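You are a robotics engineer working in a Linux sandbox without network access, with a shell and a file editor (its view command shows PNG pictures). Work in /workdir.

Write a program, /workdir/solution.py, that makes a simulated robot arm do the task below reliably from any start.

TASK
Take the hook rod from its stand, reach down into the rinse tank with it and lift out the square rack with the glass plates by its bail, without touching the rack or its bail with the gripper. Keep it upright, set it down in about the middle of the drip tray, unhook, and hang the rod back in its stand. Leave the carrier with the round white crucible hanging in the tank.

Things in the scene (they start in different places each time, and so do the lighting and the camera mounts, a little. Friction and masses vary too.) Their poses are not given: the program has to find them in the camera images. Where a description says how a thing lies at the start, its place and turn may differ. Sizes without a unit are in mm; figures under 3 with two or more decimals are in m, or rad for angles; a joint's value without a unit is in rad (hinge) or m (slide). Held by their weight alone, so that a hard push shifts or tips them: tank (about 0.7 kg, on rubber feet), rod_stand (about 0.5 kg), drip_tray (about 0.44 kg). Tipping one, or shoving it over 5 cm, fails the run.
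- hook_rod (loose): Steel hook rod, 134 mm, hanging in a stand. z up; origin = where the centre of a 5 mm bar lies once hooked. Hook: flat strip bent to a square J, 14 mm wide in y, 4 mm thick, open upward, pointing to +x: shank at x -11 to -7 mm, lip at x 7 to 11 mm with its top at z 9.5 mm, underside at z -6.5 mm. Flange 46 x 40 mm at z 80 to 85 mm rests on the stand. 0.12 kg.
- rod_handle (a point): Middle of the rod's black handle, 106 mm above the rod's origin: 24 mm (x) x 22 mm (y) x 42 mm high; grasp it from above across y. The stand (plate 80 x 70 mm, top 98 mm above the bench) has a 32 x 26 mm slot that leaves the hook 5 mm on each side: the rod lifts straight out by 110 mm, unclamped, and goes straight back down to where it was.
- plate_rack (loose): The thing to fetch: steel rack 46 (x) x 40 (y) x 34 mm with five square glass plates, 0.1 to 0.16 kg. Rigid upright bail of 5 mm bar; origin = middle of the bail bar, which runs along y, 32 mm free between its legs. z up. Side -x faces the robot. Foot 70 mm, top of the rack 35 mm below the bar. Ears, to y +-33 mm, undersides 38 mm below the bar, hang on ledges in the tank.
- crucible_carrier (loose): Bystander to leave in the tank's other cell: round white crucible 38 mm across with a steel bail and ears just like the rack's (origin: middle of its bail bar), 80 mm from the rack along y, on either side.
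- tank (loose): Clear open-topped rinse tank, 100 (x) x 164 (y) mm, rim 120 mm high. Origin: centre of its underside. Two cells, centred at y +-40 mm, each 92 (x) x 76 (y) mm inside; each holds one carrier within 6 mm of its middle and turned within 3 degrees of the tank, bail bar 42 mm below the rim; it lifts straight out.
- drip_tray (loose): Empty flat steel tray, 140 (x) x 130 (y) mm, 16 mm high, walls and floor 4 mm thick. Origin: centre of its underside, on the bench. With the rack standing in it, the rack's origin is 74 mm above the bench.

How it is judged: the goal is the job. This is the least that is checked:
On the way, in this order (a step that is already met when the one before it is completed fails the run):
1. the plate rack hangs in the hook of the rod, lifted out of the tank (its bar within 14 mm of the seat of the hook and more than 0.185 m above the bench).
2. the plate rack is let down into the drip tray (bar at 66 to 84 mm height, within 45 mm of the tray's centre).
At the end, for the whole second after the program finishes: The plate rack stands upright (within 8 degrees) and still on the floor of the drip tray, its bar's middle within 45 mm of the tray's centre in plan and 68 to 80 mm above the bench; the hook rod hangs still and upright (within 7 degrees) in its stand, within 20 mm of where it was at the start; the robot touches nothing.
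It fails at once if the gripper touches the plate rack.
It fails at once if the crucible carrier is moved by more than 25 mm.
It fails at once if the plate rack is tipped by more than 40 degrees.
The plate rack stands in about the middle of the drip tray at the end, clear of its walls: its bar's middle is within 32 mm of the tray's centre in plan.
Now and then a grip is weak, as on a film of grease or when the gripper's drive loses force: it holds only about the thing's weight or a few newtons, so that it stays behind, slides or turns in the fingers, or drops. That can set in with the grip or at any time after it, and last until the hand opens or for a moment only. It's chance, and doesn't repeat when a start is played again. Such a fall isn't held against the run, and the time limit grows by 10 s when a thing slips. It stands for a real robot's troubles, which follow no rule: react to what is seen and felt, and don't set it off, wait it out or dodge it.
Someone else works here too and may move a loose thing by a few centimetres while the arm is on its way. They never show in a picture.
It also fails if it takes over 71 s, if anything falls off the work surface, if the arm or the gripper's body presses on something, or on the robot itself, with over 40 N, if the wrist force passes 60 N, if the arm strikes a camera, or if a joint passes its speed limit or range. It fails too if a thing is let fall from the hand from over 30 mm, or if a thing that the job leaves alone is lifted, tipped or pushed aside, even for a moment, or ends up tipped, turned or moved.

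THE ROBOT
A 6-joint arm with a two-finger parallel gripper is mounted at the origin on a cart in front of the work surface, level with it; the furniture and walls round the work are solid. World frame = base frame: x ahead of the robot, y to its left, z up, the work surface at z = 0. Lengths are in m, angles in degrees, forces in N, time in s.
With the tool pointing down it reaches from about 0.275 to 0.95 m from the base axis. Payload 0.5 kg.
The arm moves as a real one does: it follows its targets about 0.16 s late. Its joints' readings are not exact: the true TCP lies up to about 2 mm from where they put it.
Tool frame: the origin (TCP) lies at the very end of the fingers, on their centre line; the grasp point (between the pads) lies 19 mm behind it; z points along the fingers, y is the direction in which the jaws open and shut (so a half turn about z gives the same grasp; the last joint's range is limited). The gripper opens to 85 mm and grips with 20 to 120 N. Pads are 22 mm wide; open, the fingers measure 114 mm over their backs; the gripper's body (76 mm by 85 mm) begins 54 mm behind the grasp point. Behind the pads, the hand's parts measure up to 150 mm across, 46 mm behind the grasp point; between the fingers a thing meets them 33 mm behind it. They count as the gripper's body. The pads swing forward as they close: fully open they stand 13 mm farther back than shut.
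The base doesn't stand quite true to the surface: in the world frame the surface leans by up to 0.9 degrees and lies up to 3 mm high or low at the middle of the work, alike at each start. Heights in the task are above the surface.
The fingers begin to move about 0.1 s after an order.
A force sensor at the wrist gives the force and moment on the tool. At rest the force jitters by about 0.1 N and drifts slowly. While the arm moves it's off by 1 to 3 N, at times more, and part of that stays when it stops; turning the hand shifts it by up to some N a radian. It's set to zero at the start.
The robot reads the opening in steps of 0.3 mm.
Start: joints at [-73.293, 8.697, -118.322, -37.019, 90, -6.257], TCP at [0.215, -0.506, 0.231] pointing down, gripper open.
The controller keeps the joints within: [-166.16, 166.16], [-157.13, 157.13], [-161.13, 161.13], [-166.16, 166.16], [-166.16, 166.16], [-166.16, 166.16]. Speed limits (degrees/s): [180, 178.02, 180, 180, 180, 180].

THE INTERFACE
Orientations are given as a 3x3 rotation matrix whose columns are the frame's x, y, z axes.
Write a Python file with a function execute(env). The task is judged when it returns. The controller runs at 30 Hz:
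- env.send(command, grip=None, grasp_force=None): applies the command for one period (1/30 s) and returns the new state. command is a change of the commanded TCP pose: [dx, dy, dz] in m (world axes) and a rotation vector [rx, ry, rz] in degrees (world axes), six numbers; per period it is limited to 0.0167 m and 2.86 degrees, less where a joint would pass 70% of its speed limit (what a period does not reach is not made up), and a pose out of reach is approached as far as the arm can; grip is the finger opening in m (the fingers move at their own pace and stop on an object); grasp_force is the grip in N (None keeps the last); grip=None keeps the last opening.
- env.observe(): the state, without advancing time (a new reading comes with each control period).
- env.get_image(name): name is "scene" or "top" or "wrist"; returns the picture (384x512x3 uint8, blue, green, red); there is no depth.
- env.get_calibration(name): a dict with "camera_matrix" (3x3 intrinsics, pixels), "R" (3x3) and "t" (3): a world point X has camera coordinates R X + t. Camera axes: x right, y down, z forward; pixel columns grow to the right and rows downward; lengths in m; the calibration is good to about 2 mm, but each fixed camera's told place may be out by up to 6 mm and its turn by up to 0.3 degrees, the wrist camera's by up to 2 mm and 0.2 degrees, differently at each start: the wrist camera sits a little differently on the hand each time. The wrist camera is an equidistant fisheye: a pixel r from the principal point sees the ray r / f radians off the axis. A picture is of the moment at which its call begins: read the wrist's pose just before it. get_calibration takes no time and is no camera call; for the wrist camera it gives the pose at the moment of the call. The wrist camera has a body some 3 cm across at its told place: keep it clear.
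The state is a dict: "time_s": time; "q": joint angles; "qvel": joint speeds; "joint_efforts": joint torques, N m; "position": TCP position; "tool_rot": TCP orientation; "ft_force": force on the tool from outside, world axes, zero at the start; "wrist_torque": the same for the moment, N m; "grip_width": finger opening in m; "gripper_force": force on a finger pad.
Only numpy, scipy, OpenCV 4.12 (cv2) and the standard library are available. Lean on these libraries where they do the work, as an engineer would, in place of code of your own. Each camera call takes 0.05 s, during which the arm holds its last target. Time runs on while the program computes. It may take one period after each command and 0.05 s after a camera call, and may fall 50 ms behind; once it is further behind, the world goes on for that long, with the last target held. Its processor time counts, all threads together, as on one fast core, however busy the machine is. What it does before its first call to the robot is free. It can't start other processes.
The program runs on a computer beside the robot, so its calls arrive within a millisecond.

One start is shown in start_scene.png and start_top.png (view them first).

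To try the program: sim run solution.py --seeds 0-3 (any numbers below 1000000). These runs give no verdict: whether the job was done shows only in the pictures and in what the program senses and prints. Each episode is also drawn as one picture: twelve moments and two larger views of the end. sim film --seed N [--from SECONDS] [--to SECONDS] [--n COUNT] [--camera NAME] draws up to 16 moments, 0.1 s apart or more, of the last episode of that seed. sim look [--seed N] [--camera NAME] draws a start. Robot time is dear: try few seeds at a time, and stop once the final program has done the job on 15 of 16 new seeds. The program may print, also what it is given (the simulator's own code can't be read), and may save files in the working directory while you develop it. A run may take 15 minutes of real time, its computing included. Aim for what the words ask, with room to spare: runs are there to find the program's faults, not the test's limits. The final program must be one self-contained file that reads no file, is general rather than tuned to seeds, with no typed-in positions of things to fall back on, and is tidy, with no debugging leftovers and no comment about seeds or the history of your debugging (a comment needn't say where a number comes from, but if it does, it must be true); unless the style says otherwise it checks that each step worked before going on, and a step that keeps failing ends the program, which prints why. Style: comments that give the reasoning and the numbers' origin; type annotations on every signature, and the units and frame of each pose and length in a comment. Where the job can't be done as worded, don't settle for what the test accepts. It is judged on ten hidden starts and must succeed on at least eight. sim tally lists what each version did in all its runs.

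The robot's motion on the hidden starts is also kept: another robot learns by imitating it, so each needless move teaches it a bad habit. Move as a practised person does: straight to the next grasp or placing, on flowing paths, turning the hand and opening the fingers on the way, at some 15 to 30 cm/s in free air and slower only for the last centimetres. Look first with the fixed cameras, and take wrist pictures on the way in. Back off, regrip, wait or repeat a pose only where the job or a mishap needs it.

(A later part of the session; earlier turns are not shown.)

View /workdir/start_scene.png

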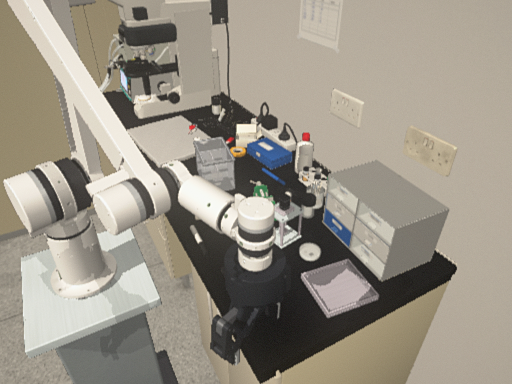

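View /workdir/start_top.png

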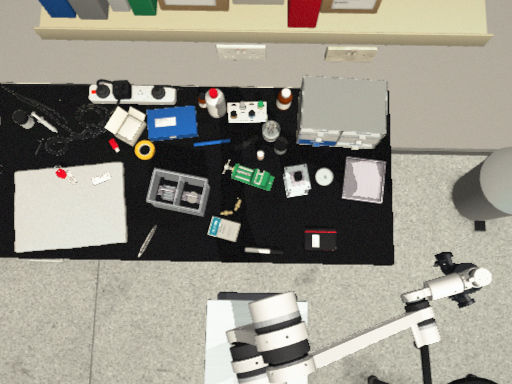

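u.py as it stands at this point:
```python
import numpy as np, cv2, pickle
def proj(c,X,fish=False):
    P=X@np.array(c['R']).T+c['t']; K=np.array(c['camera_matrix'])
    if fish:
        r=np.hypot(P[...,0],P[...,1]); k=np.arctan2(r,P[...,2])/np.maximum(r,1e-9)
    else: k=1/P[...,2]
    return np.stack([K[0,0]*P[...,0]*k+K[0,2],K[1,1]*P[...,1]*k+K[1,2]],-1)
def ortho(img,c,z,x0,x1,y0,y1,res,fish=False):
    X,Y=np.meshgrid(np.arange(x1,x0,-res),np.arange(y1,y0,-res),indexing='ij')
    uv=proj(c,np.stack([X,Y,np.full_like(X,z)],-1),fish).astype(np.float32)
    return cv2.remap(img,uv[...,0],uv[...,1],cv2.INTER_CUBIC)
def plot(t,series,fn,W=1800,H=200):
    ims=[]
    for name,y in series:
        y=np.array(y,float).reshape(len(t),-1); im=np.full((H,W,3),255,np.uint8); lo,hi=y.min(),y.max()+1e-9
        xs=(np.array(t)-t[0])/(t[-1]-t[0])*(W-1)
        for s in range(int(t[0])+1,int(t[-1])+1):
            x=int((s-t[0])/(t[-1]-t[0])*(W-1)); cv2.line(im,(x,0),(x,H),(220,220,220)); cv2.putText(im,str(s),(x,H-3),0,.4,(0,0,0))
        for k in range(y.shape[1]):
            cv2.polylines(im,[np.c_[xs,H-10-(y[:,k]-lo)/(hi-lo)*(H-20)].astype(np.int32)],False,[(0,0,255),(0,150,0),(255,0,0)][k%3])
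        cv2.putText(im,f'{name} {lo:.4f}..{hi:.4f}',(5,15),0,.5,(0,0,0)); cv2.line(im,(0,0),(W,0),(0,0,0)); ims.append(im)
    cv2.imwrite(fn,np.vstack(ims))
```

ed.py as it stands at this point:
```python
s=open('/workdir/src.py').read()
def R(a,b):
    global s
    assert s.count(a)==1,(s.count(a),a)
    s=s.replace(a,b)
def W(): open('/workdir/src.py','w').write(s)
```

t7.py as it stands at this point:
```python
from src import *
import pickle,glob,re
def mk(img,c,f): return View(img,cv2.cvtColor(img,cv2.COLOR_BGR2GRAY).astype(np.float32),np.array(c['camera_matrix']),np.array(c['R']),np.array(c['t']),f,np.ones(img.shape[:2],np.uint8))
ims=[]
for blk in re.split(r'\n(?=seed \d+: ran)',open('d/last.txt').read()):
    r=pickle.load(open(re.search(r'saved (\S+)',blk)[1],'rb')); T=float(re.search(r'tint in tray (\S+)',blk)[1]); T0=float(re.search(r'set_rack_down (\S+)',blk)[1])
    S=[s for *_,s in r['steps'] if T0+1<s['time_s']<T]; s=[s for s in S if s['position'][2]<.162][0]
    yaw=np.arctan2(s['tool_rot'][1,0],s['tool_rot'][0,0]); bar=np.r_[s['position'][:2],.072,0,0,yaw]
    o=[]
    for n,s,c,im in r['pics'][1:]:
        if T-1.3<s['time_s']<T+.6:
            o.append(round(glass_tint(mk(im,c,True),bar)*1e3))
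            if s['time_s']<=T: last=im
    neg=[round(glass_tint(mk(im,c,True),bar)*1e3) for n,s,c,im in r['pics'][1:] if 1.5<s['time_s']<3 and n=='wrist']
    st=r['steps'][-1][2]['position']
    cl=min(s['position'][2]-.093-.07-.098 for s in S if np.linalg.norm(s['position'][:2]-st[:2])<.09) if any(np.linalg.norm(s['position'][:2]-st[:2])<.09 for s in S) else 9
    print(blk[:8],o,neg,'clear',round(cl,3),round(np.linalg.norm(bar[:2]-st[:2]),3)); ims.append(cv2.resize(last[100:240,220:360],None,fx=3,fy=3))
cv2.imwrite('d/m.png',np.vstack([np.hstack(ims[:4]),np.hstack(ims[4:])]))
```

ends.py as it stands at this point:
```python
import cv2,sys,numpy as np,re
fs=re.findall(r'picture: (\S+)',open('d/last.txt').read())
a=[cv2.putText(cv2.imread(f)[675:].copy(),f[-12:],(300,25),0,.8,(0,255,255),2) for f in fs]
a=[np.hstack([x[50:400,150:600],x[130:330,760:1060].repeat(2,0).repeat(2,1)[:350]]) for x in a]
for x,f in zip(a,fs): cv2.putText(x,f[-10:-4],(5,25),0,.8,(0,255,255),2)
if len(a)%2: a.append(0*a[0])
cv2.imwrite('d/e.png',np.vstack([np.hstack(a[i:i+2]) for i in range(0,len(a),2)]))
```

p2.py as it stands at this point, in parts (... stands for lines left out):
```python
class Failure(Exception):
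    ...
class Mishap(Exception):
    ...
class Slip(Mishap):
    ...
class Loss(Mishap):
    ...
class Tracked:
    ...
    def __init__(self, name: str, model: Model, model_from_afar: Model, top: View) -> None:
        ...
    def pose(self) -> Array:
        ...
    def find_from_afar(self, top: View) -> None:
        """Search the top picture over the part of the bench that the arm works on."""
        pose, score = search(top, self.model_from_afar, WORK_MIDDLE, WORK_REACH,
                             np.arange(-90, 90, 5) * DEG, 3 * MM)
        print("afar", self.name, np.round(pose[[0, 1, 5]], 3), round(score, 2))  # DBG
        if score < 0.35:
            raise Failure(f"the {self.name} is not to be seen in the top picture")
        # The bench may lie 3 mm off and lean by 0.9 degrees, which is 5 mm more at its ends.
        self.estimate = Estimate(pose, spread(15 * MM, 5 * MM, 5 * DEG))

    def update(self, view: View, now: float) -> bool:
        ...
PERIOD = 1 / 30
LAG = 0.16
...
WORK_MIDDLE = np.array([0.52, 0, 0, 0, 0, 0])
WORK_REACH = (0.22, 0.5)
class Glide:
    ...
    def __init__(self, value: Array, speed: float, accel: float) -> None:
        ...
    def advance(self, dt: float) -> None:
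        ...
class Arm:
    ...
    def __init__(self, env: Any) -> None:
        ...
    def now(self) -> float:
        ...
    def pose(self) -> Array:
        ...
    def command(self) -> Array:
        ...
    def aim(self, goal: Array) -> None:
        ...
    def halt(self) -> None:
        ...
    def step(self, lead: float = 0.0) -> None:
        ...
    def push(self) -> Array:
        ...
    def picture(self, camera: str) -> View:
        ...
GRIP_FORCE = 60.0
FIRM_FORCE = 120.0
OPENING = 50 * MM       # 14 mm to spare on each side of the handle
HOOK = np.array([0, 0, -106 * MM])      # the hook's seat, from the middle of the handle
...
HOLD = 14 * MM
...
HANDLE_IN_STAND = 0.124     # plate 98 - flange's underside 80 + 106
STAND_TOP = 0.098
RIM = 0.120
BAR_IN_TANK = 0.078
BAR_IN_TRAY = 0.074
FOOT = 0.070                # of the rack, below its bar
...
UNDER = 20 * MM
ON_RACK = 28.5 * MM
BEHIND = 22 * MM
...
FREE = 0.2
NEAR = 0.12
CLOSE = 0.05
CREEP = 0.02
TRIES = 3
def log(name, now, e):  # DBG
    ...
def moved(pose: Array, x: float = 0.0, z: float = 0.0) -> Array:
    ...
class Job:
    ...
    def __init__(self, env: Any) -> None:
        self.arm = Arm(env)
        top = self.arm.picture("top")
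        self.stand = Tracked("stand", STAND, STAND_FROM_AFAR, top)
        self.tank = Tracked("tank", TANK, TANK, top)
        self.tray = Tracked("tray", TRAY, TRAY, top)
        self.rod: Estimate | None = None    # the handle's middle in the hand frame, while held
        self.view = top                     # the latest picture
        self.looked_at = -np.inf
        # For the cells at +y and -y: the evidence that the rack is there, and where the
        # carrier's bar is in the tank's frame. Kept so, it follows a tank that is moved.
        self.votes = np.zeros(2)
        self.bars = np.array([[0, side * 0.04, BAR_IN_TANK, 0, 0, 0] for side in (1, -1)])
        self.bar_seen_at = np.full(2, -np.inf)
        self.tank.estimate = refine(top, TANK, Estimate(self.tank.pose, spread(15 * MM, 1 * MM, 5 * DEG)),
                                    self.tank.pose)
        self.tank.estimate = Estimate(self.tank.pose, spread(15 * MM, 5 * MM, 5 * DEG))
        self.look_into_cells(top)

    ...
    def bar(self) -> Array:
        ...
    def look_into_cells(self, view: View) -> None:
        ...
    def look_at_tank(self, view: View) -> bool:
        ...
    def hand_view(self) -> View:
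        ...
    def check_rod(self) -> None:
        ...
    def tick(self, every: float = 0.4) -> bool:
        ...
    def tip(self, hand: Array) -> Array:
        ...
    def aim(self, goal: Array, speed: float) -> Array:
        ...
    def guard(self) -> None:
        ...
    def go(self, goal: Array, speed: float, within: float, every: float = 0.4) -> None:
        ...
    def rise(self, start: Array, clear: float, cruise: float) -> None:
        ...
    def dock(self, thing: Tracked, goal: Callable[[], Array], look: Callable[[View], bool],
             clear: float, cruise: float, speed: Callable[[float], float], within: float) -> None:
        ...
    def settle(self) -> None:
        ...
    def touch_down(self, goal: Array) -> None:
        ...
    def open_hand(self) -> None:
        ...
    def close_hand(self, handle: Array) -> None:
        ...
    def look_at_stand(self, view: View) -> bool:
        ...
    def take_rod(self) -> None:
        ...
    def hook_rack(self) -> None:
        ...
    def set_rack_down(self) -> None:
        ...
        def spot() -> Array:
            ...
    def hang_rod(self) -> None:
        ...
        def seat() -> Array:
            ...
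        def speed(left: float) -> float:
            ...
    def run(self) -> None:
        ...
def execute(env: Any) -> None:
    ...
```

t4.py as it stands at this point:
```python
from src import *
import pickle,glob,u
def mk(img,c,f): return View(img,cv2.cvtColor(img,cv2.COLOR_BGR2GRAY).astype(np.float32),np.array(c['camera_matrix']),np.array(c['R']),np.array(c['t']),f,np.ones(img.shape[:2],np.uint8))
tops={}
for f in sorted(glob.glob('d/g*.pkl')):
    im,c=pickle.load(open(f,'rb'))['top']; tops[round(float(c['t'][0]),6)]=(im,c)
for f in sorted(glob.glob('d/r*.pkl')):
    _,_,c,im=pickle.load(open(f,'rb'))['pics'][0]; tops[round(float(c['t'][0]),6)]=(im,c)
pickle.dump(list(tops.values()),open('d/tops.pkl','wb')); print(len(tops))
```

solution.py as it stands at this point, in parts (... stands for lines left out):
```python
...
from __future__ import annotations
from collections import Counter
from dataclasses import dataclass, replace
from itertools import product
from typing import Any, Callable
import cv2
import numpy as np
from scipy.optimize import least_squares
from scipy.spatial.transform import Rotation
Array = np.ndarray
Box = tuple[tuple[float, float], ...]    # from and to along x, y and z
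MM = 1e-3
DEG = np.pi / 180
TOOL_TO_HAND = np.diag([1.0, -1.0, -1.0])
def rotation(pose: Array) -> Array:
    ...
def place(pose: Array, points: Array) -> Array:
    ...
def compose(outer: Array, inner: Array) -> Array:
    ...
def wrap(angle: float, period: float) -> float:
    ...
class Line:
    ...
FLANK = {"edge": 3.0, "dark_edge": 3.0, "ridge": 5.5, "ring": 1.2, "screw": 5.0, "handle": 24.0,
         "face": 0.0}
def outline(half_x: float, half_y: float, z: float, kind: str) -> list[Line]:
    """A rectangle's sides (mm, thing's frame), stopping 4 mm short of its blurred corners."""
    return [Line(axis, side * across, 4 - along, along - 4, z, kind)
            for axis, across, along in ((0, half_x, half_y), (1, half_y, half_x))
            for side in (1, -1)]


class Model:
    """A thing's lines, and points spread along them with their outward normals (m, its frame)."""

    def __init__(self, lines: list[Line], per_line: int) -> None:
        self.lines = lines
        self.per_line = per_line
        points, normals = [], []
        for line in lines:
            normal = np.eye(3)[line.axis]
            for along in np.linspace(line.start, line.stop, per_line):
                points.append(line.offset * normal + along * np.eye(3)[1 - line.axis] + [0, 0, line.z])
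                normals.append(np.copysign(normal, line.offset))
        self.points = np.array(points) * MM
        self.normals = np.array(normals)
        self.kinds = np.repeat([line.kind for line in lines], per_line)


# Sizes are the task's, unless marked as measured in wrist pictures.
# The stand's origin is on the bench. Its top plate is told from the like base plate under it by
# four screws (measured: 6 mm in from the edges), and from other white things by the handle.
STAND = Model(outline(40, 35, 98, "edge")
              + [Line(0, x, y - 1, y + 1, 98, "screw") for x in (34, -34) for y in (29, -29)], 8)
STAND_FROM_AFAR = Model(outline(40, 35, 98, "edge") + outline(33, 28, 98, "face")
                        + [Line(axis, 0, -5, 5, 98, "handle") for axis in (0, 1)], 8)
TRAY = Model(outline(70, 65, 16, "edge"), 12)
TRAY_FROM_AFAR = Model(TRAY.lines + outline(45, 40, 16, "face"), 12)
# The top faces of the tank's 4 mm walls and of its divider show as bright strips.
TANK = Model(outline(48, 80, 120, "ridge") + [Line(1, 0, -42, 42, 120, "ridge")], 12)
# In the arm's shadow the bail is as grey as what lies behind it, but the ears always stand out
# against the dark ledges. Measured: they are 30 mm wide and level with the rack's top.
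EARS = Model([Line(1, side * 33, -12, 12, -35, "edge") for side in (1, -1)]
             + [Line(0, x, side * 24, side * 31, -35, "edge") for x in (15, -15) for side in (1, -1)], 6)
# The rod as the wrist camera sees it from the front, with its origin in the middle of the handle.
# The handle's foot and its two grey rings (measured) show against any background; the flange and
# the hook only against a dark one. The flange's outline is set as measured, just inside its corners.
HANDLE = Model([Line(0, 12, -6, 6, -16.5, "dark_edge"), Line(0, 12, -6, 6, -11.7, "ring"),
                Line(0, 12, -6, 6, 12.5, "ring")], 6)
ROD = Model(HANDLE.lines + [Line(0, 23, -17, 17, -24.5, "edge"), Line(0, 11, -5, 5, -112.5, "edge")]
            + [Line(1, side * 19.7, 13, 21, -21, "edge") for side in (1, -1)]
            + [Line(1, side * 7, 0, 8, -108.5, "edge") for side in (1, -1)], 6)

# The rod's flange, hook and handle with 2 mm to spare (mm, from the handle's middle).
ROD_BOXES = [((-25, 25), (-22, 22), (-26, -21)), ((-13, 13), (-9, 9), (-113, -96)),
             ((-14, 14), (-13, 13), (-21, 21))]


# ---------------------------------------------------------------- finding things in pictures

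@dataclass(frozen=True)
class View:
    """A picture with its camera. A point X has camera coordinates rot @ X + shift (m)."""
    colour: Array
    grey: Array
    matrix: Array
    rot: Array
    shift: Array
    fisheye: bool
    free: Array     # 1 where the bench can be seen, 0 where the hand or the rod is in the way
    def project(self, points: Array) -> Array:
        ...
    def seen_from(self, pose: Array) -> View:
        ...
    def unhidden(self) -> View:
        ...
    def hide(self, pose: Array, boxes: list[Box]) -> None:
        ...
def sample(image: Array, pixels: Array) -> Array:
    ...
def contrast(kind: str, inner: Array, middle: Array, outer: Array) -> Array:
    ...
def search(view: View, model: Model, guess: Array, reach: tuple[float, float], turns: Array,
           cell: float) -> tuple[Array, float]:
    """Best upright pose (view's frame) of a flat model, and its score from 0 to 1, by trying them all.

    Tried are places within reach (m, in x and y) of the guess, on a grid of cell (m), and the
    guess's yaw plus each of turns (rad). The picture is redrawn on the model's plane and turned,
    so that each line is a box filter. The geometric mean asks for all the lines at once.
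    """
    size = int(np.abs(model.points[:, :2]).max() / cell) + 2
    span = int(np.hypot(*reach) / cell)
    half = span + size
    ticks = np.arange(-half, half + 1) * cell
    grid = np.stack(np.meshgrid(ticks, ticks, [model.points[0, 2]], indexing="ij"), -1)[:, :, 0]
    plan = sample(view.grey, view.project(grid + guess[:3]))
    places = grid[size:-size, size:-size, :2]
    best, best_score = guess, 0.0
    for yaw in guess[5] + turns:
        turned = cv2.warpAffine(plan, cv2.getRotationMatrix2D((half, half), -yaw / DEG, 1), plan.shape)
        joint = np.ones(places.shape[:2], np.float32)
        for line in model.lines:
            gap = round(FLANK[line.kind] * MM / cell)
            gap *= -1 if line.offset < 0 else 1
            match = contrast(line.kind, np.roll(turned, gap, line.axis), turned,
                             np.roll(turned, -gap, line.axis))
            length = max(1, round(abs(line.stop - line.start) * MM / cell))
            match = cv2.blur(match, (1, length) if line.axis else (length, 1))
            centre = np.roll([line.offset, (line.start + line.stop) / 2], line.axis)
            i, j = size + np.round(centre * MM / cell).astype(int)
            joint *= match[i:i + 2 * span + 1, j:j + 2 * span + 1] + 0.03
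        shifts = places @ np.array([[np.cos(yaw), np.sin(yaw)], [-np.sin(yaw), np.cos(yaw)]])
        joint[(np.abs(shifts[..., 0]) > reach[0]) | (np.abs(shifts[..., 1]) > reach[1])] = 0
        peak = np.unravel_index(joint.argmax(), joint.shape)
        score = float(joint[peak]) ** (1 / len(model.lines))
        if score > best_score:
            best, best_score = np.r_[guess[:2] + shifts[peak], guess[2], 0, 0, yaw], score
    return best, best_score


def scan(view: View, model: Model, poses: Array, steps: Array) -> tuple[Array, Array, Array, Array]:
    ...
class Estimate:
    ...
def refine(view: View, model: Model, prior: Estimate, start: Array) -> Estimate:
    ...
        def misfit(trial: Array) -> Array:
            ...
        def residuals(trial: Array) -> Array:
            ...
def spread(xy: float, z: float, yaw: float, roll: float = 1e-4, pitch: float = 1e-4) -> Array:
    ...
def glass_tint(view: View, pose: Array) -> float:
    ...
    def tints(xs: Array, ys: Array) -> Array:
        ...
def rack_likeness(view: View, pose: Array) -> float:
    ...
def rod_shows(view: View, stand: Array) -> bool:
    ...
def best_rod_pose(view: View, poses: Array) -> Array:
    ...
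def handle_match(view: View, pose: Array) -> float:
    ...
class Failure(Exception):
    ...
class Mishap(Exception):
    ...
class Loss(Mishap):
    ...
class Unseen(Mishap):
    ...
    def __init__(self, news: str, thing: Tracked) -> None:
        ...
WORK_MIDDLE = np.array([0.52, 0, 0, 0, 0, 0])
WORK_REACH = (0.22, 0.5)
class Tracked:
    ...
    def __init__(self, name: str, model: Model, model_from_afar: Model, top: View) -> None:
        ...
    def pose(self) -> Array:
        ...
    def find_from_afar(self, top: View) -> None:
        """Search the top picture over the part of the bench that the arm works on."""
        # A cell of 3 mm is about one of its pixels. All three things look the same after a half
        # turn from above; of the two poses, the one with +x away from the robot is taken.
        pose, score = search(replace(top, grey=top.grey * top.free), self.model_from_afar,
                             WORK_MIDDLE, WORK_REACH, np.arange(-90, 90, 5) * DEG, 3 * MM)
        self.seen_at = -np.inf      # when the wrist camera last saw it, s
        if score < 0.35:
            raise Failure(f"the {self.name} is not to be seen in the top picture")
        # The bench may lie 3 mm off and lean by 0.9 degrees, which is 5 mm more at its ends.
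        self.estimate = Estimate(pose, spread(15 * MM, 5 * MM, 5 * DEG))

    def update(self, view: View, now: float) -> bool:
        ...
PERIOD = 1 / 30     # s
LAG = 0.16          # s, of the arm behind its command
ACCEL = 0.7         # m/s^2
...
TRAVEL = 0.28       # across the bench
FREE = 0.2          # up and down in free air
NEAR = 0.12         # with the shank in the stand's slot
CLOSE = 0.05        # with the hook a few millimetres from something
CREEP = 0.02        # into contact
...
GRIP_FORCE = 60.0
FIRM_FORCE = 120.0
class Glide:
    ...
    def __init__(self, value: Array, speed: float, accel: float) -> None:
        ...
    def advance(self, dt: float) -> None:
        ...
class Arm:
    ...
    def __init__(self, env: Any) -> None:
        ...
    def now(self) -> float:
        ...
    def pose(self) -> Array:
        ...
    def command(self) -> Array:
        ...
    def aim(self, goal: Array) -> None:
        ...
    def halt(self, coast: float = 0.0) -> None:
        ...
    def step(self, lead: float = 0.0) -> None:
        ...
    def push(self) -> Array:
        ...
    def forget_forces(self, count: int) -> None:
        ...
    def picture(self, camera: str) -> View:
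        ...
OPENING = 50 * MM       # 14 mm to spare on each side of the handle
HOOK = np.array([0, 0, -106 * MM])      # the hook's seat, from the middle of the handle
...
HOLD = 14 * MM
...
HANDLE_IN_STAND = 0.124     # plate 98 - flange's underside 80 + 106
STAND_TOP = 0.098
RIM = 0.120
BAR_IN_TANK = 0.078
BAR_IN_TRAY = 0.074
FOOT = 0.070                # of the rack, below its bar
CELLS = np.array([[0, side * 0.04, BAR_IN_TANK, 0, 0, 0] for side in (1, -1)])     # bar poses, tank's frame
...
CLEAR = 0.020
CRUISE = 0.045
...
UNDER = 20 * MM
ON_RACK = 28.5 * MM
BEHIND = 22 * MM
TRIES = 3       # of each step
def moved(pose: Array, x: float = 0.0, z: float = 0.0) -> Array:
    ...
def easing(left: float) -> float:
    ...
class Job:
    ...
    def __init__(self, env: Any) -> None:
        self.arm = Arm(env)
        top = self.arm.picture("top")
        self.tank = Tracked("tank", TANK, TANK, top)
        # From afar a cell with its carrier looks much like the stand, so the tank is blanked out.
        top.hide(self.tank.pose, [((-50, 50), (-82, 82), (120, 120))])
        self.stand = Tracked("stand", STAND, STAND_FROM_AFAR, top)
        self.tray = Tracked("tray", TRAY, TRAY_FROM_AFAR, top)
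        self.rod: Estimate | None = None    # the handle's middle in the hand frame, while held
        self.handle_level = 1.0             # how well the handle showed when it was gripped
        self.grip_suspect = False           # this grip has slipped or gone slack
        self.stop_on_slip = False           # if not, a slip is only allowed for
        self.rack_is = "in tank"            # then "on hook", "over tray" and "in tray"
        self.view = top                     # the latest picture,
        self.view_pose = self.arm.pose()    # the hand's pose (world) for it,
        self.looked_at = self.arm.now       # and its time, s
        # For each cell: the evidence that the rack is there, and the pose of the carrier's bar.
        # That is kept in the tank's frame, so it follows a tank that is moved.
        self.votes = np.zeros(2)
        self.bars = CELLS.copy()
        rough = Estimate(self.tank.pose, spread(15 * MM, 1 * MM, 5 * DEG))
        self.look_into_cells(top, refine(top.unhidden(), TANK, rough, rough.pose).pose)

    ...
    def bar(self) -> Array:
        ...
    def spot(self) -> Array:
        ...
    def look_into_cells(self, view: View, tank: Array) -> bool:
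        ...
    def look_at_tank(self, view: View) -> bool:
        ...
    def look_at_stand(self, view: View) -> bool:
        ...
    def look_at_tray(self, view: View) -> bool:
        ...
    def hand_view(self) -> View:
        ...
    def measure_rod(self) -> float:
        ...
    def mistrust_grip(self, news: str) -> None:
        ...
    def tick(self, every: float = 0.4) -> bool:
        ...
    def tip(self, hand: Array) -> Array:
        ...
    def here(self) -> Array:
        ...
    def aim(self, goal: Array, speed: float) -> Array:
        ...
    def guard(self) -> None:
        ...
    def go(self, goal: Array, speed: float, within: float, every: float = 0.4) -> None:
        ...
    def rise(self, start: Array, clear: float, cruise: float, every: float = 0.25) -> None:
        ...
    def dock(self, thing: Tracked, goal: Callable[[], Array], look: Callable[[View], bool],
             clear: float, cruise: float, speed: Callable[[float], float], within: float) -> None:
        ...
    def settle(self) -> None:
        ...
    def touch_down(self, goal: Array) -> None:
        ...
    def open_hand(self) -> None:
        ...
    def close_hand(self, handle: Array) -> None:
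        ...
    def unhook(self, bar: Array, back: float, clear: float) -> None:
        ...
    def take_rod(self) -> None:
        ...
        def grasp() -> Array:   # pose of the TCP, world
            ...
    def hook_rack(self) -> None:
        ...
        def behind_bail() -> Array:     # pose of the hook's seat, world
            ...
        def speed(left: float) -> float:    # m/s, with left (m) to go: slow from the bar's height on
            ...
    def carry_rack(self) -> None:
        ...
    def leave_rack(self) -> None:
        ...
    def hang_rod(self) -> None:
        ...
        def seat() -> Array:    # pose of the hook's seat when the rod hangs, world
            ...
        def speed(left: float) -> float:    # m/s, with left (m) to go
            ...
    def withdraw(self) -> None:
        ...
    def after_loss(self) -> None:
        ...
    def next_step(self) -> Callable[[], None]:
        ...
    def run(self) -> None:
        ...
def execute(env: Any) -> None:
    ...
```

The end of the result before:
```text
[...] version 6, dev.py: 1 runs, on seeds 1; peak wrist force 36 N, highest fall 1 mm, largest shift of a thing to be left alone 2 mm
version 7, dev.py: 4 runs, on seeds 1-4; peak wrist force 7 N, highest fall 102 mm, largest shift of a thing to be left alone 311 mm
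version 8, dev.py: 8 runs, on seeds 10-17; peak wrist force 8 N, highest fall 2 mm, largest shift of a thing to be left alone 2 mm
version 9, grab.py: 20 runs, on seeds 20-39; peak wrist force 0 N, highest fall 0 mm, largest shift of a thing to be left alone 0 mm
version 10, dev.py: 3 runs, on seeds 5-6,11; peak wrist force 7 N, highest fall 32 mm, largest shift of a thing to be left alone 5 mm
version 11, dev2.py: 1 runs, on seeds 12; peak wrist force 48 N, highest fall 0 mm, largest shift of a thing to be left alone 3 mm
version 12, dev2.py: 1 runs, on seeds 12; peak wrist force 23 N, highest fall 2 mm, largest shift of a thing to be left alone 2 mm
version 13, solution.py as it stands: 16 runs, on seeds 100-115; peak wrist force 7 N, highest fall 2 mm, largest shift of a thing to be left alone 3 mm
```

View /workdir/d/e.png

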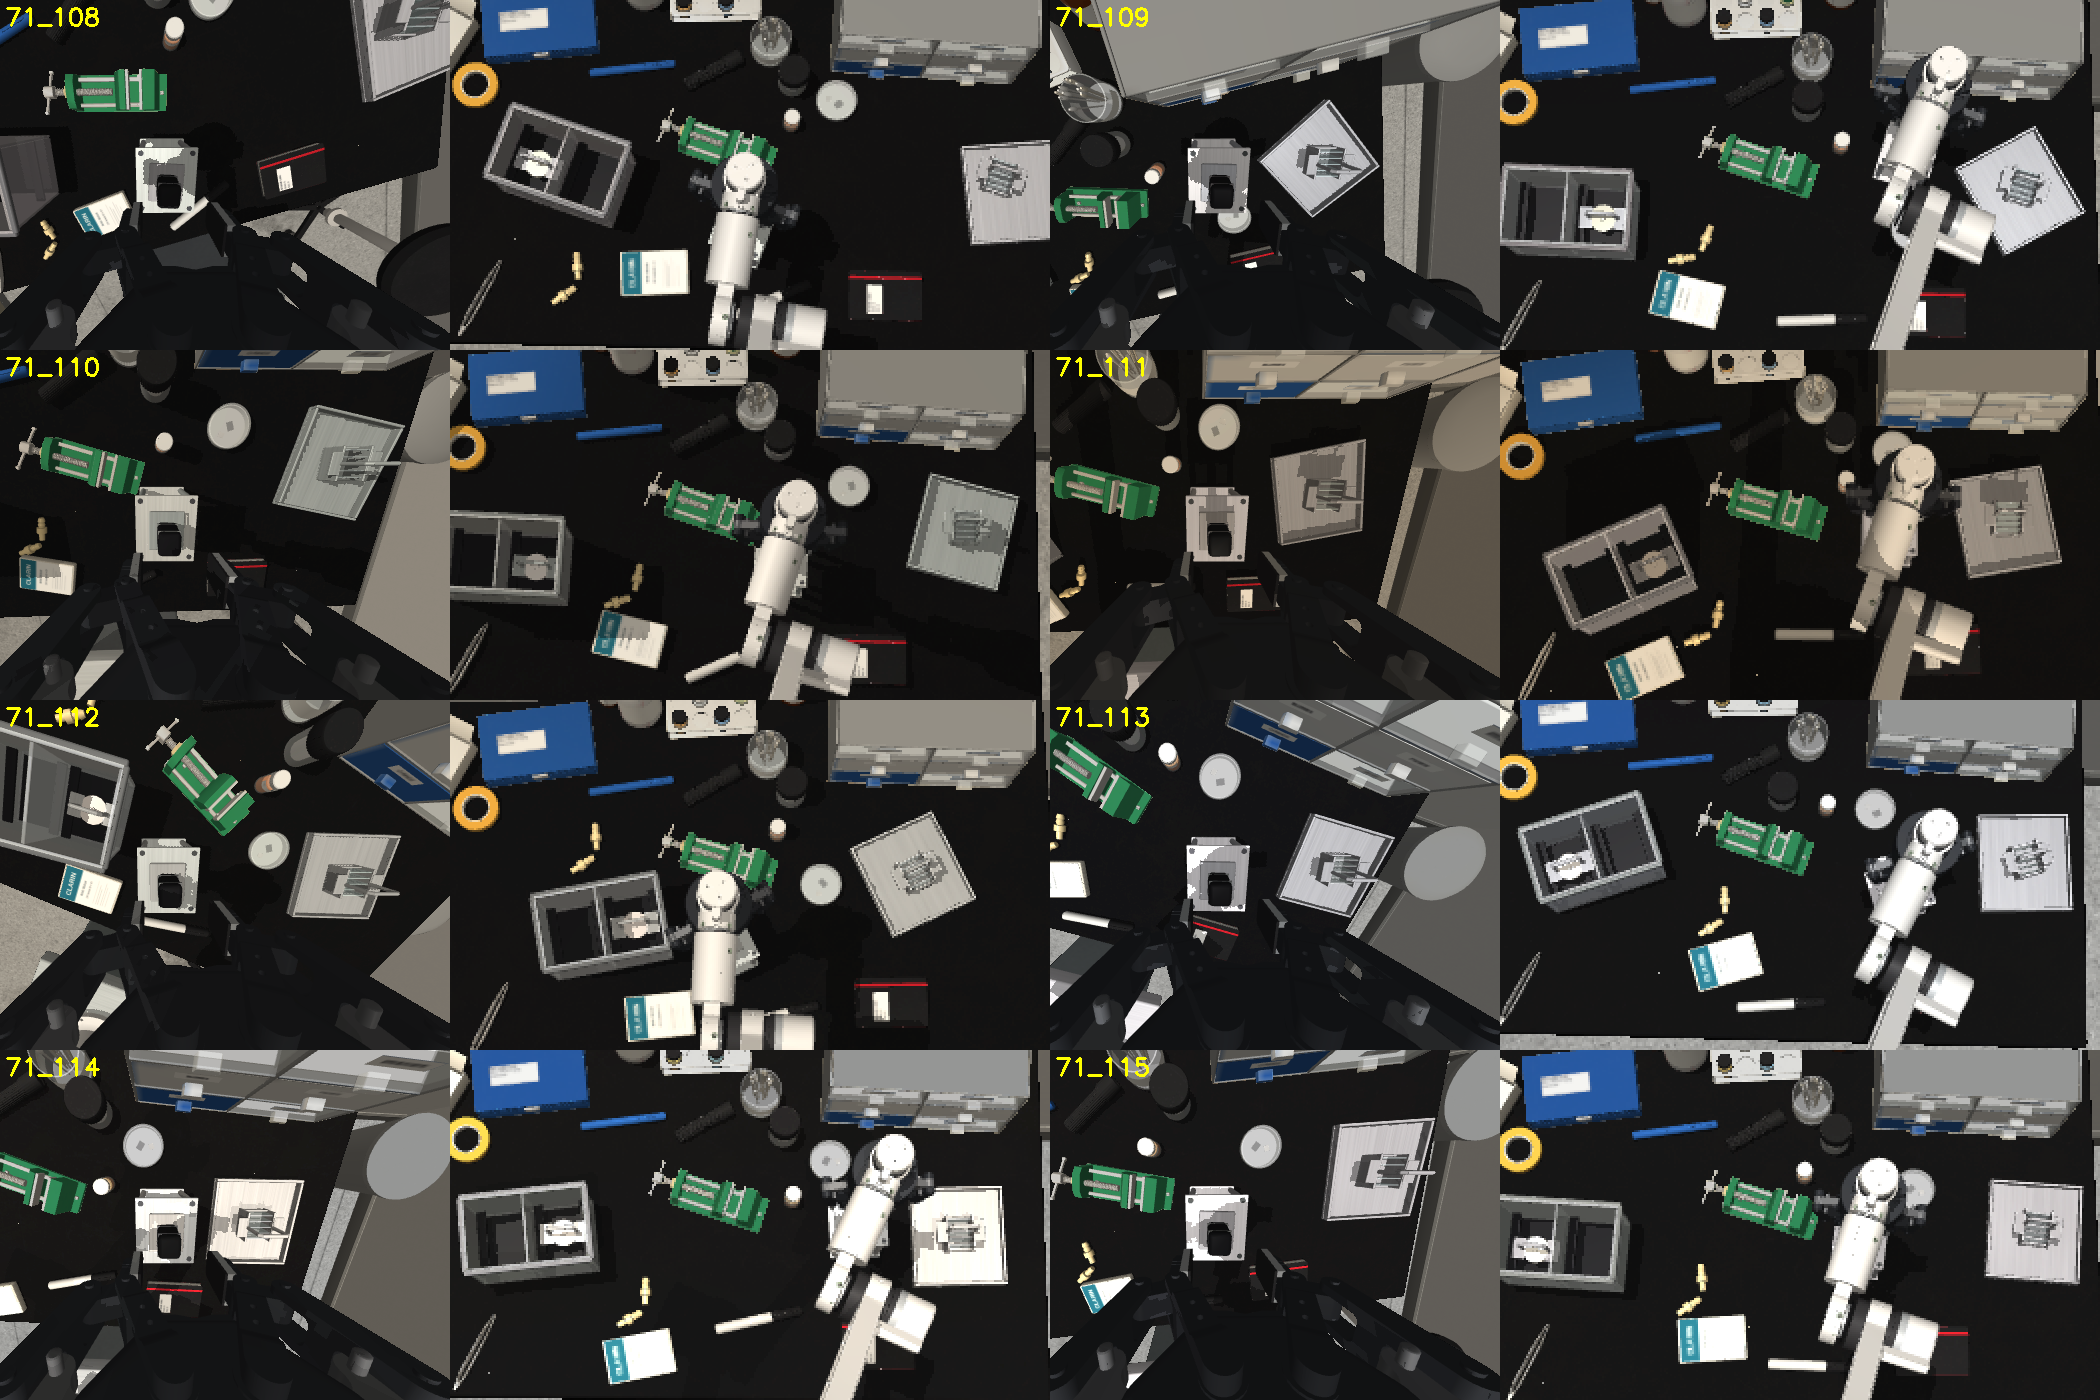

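```bash
cd /workdir; sed 's/if not name.startswith(("cell", "tray")) or e.support < 0.7: print/print/' src.py | cat - devtail.py > dev.py; sim run dev.py --seeds 108 > d/last.txt; grep -E 'peaks|tray|==|saved' d/last.txt; python3 - <<'E'
from u import *
import re
r=pickle.load(open(re.search(r'saved (\S+)',open('d/last.txt').read())[1],'rb'))
a=[cv2.putText(im[20:330,130:480].copy(),f"{s['time_s']:.2f} z{s['position'][2]:.3f}",(3,300),0,.6,(0,255,255),2) for n,s,c,im in r['pics'] if 12.4<s['time_s']<16.5][:12]
cv2.imwrite('d/m.png',np.vstack([np.hstack(a[i:i+4]) for i in (0,4,8)]))
E
```

View /workdir/d/m.png

```text
  peaks (forces smoothed over 0.04 s; joint_speed as a share of its limit): {'wrist_N': 7.18, 'joint_speed': 0.26}; upsets: ['drip_tray was moved 27 mm at 13.0 s']
    afar tray [ 0.51  -0.362  0.087] 0.95
    == take_rod 0.0
    == hook_rack 5.35
    == carry_rack 10.1167
      12.05 tray   [ 5.098e+02 -3.536e+02 -4.000e-01] [-0.  -0.   5.1] 1.00
      12.33 tray   [ 510.  -354.4   -0.9] [-0.  -0.   5.2] 0.81
      12.62 tray   [ 509.9 -354.6   -1.2] [-0.  -0.   5.3] 0.90
      12.90 tray   [ 509.8 -354.6   -1.3] [-0.  -0.   5.3] 1.00
      13.18 tray   [ 510.2 -354.6   -1.3] [-0.  -0.   5.2] 0.00
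      13.47 tray   [ 510.3 -355.2   -1.2] [-0.  -0.   5.1] 0.03
    == leave_rack 13.4667
    tint in tray 15.3 0.027864227215392955
    == hang_rod 15.3
    == withdraw 18.9667
    Done: the rack stands in the tray and the rod hangs in its stand.
    saved /workdir/d/r26573_2660_915.pkl
```

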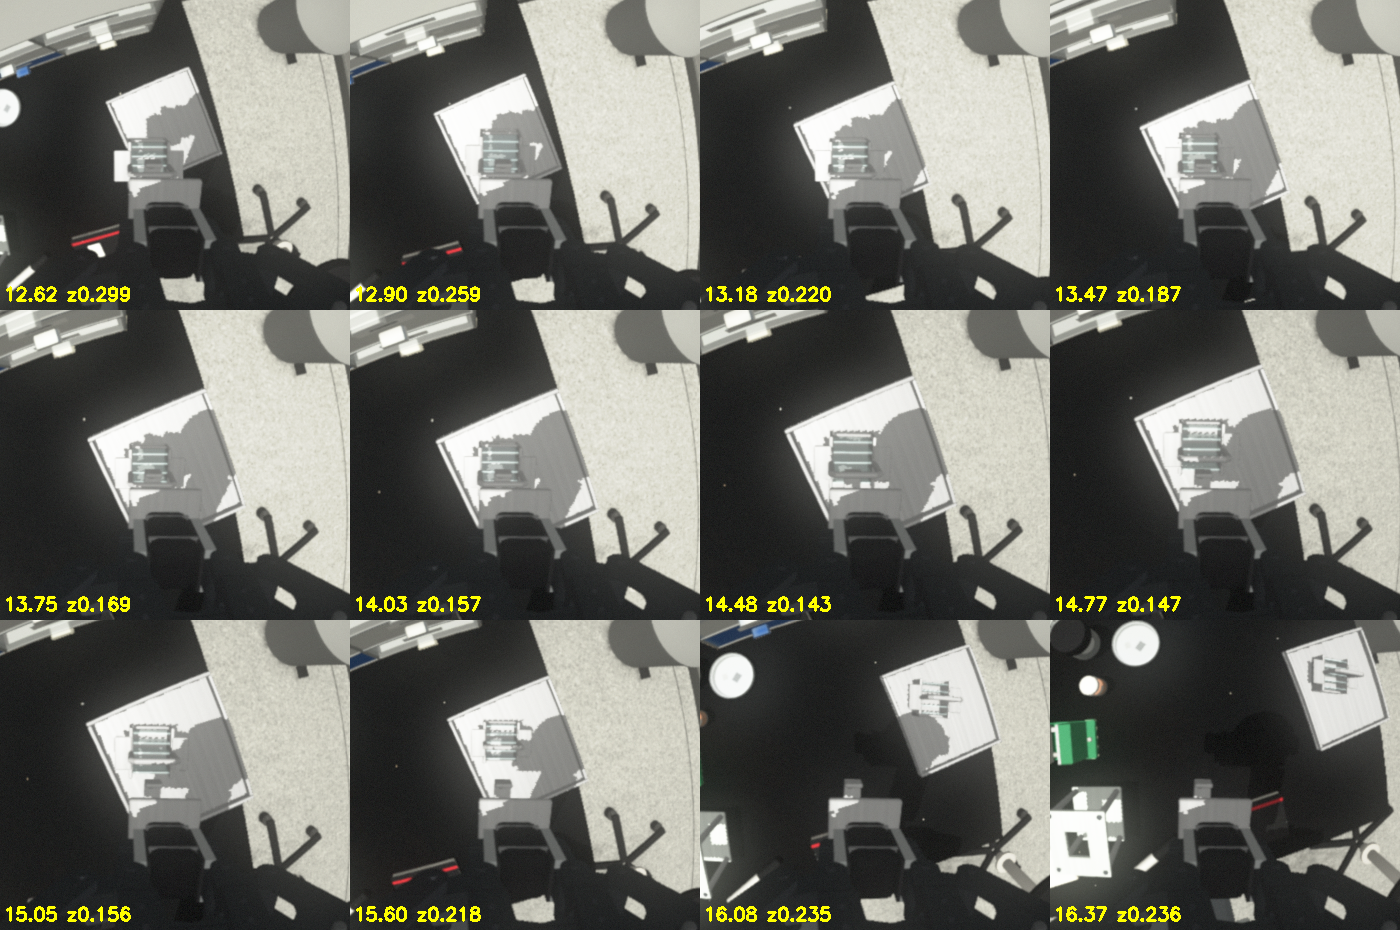

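```bash
cd /workdir; cat > t8.py <<'E'
import src
from src import *
import pickle,glob,copy,sys,builtins
src.log=lambda *a:None; src.print=lambda *a:None
cv2.setNumThreads(1); rng=np.random.default_rng(0)
def mk(img,c,f): return View(img,cv2.cvtColor(img,cv2.COLOR_BGR2GRAY).astype(np.float32),np.array(c['camera_matrix']),np.array(c['R']),np.array(c['t']),f,np.ones(img.shape[:2],np.uint8))
res={}; seen=set()
for f in sorted(glob.glob('d/r*.pkl')):
    r=pickle.load(open(f,'rb')); key=f[-8:]
    if key in seen: continue
    seen.add(key); top=mk(r['pics'][0][3],r['pics'][0][2],False)
    T=[Tracked('stand',STAND,STAND_FROM_AFAR,top),Tracked('tank',TANK,TANK,top),Tracked('tray',TRAY,TRAY_FROM_AFAR,top)]
    for n,s,c,im in r['pics'][1:]:
        if n!='wrist': continue
        v=mk(im,c,True); hp=np.r_[s['position'],Rotation.from_matrix(s['tool_rot']@TOOL_TO_HAND).as_euler('xyz')]; pad=s['grip_width']/2/MM; t=s['time_s']
        for side in (1,-1): v.hide(hp,[((-13,13),(side*pad,side*(pad+14)),(0,40)),((-20,20),(side*pad,side*(pad+35)),(40,70))])
        held=pad<13
        if held: v.hide(compose(hp,np.array([0,0,.013,0,0,0])),ROD_BOXES)
        vz=[x for *_,x in r['steps'] if x['time_s']>t+.15][:1]; down=vz and vz[0]['position'][2]<hp[2]+.001
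        for th in T:
            d=np.linalg.norm(hp[:2]-th.pose[:2])
            if d>.09 or not down: continue
            if th.name=='tray':
                if not held or hp[2]<.175 or t<10: continue
                if hasattr(src,'RACK_BOXES'): v.hide(compose(hp,np.array([0,0,-.093,0,0,0])),RACK_BOXES)
            elif hp[2]<.15 or (th.name=='stand' and hp[2]>.27): continue
            ok=th.update(v,t)
            if f.endswith('915.pkl') and th.name=='tray': builtins.print(t,ok,np.round(th.pose*1e3),th.estimate.support)
            R=res.setdefault(th.name,dict(n=0,unseen=0,good=0,wrong=[],none=0,sup=[]))
            if not ok: R['unseen']+=1; continue
            R['sup'].append(th.estimate.support)
            for k in range(2):
                o=copy.copy(th); a=rng.uniform(0,6.3); m=rng.uniform(.012,.045)
                o.estimate=replace(th.estimate,pose=th.pose+[m*np.cos(a),m*np.sin(a),0,0,0,rng.uniform(-.2,.2)*k]); R['n']+=1
                if not o.update(v,t): R['none']+=1
                elif (e:=np.linalg.norm(o.pose[:2]-th.pose[:2]))<.003: R['good']+=1
                else: R['wrong'].append((key[:4],round(t,1),round(e*1e3),round(o.estimate.support,2)))
for k,R in res.items(): R['sup']=np.percentile(R['sup'],[0,5,50]).round(2); print(k,R)
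E
python3 t8.py
```

```text
12.6167 True [ 510. -355.   -1.    0.   -0.   93.] 0.9487179487179487
12.9 True [ 510. -355.   -1.    0.   -0.   93.] 1.0
13.1833 False [ 510. -355.   -1.    0.   -0.   93.] 1.0
13.4667 False [ 510. -355.   -1.    0.   -0.   93.] 1.0
stand {'n': 276, 'unseen': 2, 'good': 275, 'wrong': [], 'none': 1, 'sup': array([0.65, 0.78, 0.92])}
tank {'n': 214, 'unseen': 0, 'good': 214, 'wrong': [], 'none': 0, 'sup': array([0.73, 0.78, 0.96])}
tray {'n': 164, 'unseen': 3, 'good': 164, 'wrong': [], 'none': 0, 'sup': array([0.66, 0.84, 1.  ])}
```

```bash
cd /workdir; python3 - <<'E'
from ed import *
R('''"dark_edge": darker there;
''','''"dark_edge": darker there;
    #                 "any_edge": either of these;
''')
R('FLANK = {"edge": 3.0, "dark_edge": 3.0, "ridge": 5.5, "ring": 1.2, "screw": 5.0, "handle": 24.0,\n         "face": 0.0}','FLANK = {"edge": 3.0, "dark_edge": 3.0, "any_edge": 3.0, "ridge": 5.5, "ring": 1.2, "screw": 5.0,\n         "handle": 24.0, "face": 0.0}')
R('''TRAY = Model(outline(70, 65, 16, "edge"), 12)
TRAY_FROM_AFAR = Model(TRAY.lines + outline''','''# Near the end of the bench, the wrist camera sees a side of the tray against the bright floor.
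TRAY = Model(outline(70, 65, 16, "any_edge"), 12)
TRAY_FROM_AFAR = Model(outline(70, 65, 16, "edge") + outline''')
R('''    elif kind in ("ridge", "ring"):''','''    elif kind == "any_edge":
        bright, dark, full = np.maximum(inner, outer), np.minimum(inner, outer), 0.4
    elif kind in ("ridge", "ring"):''')
R('np.isin(kinds, ("edge", "dark_edge"))','np.char.endswith(kinds, "edge")')
R('''(-21, 21))]
''','''(-21, 21))]
# The rack and its ears, with room to swing (mm, from the hook's seat).
RACK_BOXES = [((-28, 28), (-23, 23), (-70, -35)), ((-20, 20), (-36, 36), (-38, -35))]
''')
R('''            if slip > 2 * MM:''','''            if self.rack_is == "on hook":
                self.view.hide(moved(compose(self.view_pose, self.rod.pose), z=HOOK[2]), RACK_BOXES)
            if slip > 2 * MM:''')
R('''            if other.support > max(fit.support + 0.15, 0.65):
                fit = other
''','''            # A poorer view will do if the thing is plainly no longer where it was.
            gone = np.isfinite(self.seen_at) and fit.support < 0.3
            if other.support > max(fit.support + 0.15, 0.5 if gone else 0.65):
                fit = other
        self.missing = fit.support < 0.3
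''')
R('''        self.seen_at = -np.inf      # when the wrist camera last saw it, s
''','''        self.seen_at = -np.inf      # when the wrist camera last saw it, s
        self.missing = False        # its latest picture showed that it is not at this pose
''')
R("and (low or arm.now - fixed_at < 0.7))","and (low or arm.now - fixed_at < 0.7) and not thing.missing)")
R("""If the thing is moved
        later than that, the hand rises before it follows. speed gives the speed (m/s) for the
        height still to go (m); the move ends within (m) of the goal.""","""If the thing is moved
        or lost from sight later than that, the hand rises before it follows. speed gives the speed
        (m/s) for the height still to go (m); the move ends within (m) of the goal.""")
W()
E
python3 t8.py
```

```text
12.6167 True [ 510. -355.   -1.    0.   -0.   93.] 1.0
12.9 True [ 510. -355.   -1.    0.   -0.   92.] 1.0
13.1833 True [ 494. -376.   -2.    0.   -0.   91.] 0.8529411764705882
13.4667 True [ 494. -376.   -2.    0.   -0.   92.] 0.7941176470588235
stand {'n': 276, 'unseen': 2, 'good': 275, 'wrong': [], 'none': 1, 'sup': array([0.65, 0.78, 0.92])}
tank {'n': 214, 'unseen': 0, 'good': 214, 'wrong': [], 'none': 0, 'sup': array([0.73, 0.78, 0.96])}
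tray {'n': 170, 'unseen': 0, 'good': 166, 'wrong': [('_884', 12.5, 15, 0.66), ('_884', 12.5, 15, 0.66), ('_884', 12.8, 7, 0.89), ('_884', 12.8, 16, 0.66)], 'none': 0, 'sup': array([0.67, 0.73, 1.  ])}
```

```bash
cd /workdir; python3 - <<'E'
from ed import *
R('''        bright, dark, full = np.maximum(inner, outer), np.minimum(inner, outer), 0.4
''','''        # The wrong way round counts half, or the edges of shadows would match as well.
        return np.maximum(contrast("edge", inner, middle, outer),
                          0.5 * contrast("dark_edge", inner, middle, outer))
''')
W()
E
sed -i "s/elif hp\[2\]<.15 or /elif /; s/            if not ok: R\['unseen'\]+=1; continue/            if not ok: R['unseen']+=1; builtins.print('unseen',key,th.name,t,round(d,3),round(hp[2],3),th.missing); continue\n            if hp[2]<.15: continue/" t8.py; python3 t8.py
```

```text
unseen 7_48.pkl stand 15.3667 0.071 0.237 False
unseen 9_48.pkl stand 17.525 0.05 0.239 False
12.6167 True [ 510. -355.   -1.    0.   -0.   93.] 1.0
12.9 True [ 510. -355.   -1.    0.   -0.   92.] 1.0
13.1833 True [ 495. -377.   -2.    0.   -0.   93.] 0.6176470588235294
13.4667 True [ 494. -377.   -2.    0.   -0.   93.] 0.6176470588235294
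stand {'n': 276, 'unseen': 2, 'good': 275, 'wrong': [], 'none': 1, 'sup': array([0.65, 0.78, 0.92])}
tank {'n': 214, 'unseen': 0, 'good': 214, 'wrong': [], 'none': 0, 'sup': array([0.73, 0.78, 0.96])}
tray {'n': 170, 'unseen': 0, 'good': 164, 'wrong': [('_884', 12.5, 6, 0.76), ('_884', 12.8, 7, 0.91), ('_884', 12.8, 7, 0.89)], 'none': 3, 'sup': array([0.62, 0.73, 1.  ])}
```

```bash
cd /workdir; cp src.py src_prev.py; python3 - <<'E'
from ed import *
R('''    plan = sample(view.grey, view.project(grid + guess[:3]))
''','''    pixels = view.project(grid + guess[:3])
    plan, plan_free = sample(view.grey, pixels), sample(view.free, pixels)
''')
R('''        turned = cv2.warpAffine(plan, cv2.getRotationMatrix2D((half, half), -yaw / DEG, 1), plan.shape)
''','''        turn = cv2.getRotationMatrix2D((half, half), -yaw / DEG, 1)
        turned = cv2.warpAffine(plan, turn, plan.shape)
        hidden = cv2.warpAffine(plan_free, turn, plan.shape, flags=cv2.INTER_NEAREST, borderValue=1) == 0
''')
R('''            length = max(1,''','''            match[hidden] = 0.3     # what is hidden speaks neither for a pose nor against it
            length = max(1,''')
R('''search(replace(top, grey=top.grey * top.free), self.model_from_afar,
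                             WORK_MIDDLE, WORK_REACH, np''','''search(top, self.model_from_afar, WORK_MIDDLE, WORK_REACH,
                             np''')
R('''        top.hide(self.tank.pose, [((-50, 50), (-82, 82), (120, 120))])
        self.stand = Tracked("stand", STAND, STAND_FROM_AFAR, top)
        self.tray = Tracked("tray", TRAY, TRAY_FROM_AFAR, top)
''','''        rest = top.unhidden()
        rest.hide(self.tank.pose, [((-50, 50), (-82, 82), (120, 120))])
        self.stand = Tracked("stand", STAND, STAND_FROM_AFAR, rest)
        self.tray = Tracked("tray", TRAY, TRAY_FROM_AFAR, rest)
''')
R("refine(top.unhidden(), TANK","refine(top, TANK")
R("# 1 where the bench can be seen, 0 where the hand or the rod is in the way","# 1 where the bench can be seen, 0 where something known is in the way")
W()
E
python3 t8.py; cat > t9.py <<'E'
import src,src_prev,pickle,cv2,numpy as np,time
cv2.setNumThreads(1); worst=0
for m in (src,src_prev): m.print=lambda *a:None; m.log=lambda *a:None
for im,c in pickle.load(open('d/tops.pkl','rb')):
    class E:
        def observe(s): return dict(time_s=0,position=np.zeros(3),tool_rot=np.diag([1.,-1,-1]),ft_force=np.zeros(3))
        def get_calibration(s,n): return c
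        def get_image(s,n): return im
    t=time.time(); a=src.Job(E()); t=time.time()-t; b=src_prev.Job(E())
    worst=max(worst,*[np.abs(getattr(a,k).pose-getattr(b,k).pose).max() for k in('stand','tank','tray')],np.abs(a.votes-b.votes).max())
print(worst,t)
E
python3 t9.py
```

```text
unseen 7_48.pkl stand 15.3667 0.071 0.237 False
unseen 9_48.pkl stand 17.525 0.05 0.239 False
12.6167 True [ 510. -355.   -1.    0.   -0.   93.] 1.0
12.9 True [ 510. -355.   -1.    0.   -0.   92.] 1.0
13.1833 True [ 495. -377.   -2.    0.   -0.   93.] 0.6176470588235294
13.4667 True [ 494. -377.   -2.    0.   -0.   93.] 0.6176470588235294
stand {'n': 276, 'unseen': 2, 'good': 274, 'wrong': [('_884', 16.9, 6, 0.6)], 'none': 1, 'sup': array([0.65, 0.78, 0.92])}
tank {'n': 214, 'unseen': 0, 'good': 214, 'wrong': [], 'none': 0, 'sup': array([0.73, 0.78, 0.96])}
tray {'n': 170, 'unseen': 0, 'good': 165, 'wrong': [('_884', 12.8, 6, 0.77), ('_884', 12.8, 6, 0.71)], 'none': 3, 'sup': array([0.62, 0.7 , 1.  ])}
0 0.7265052795410156
```

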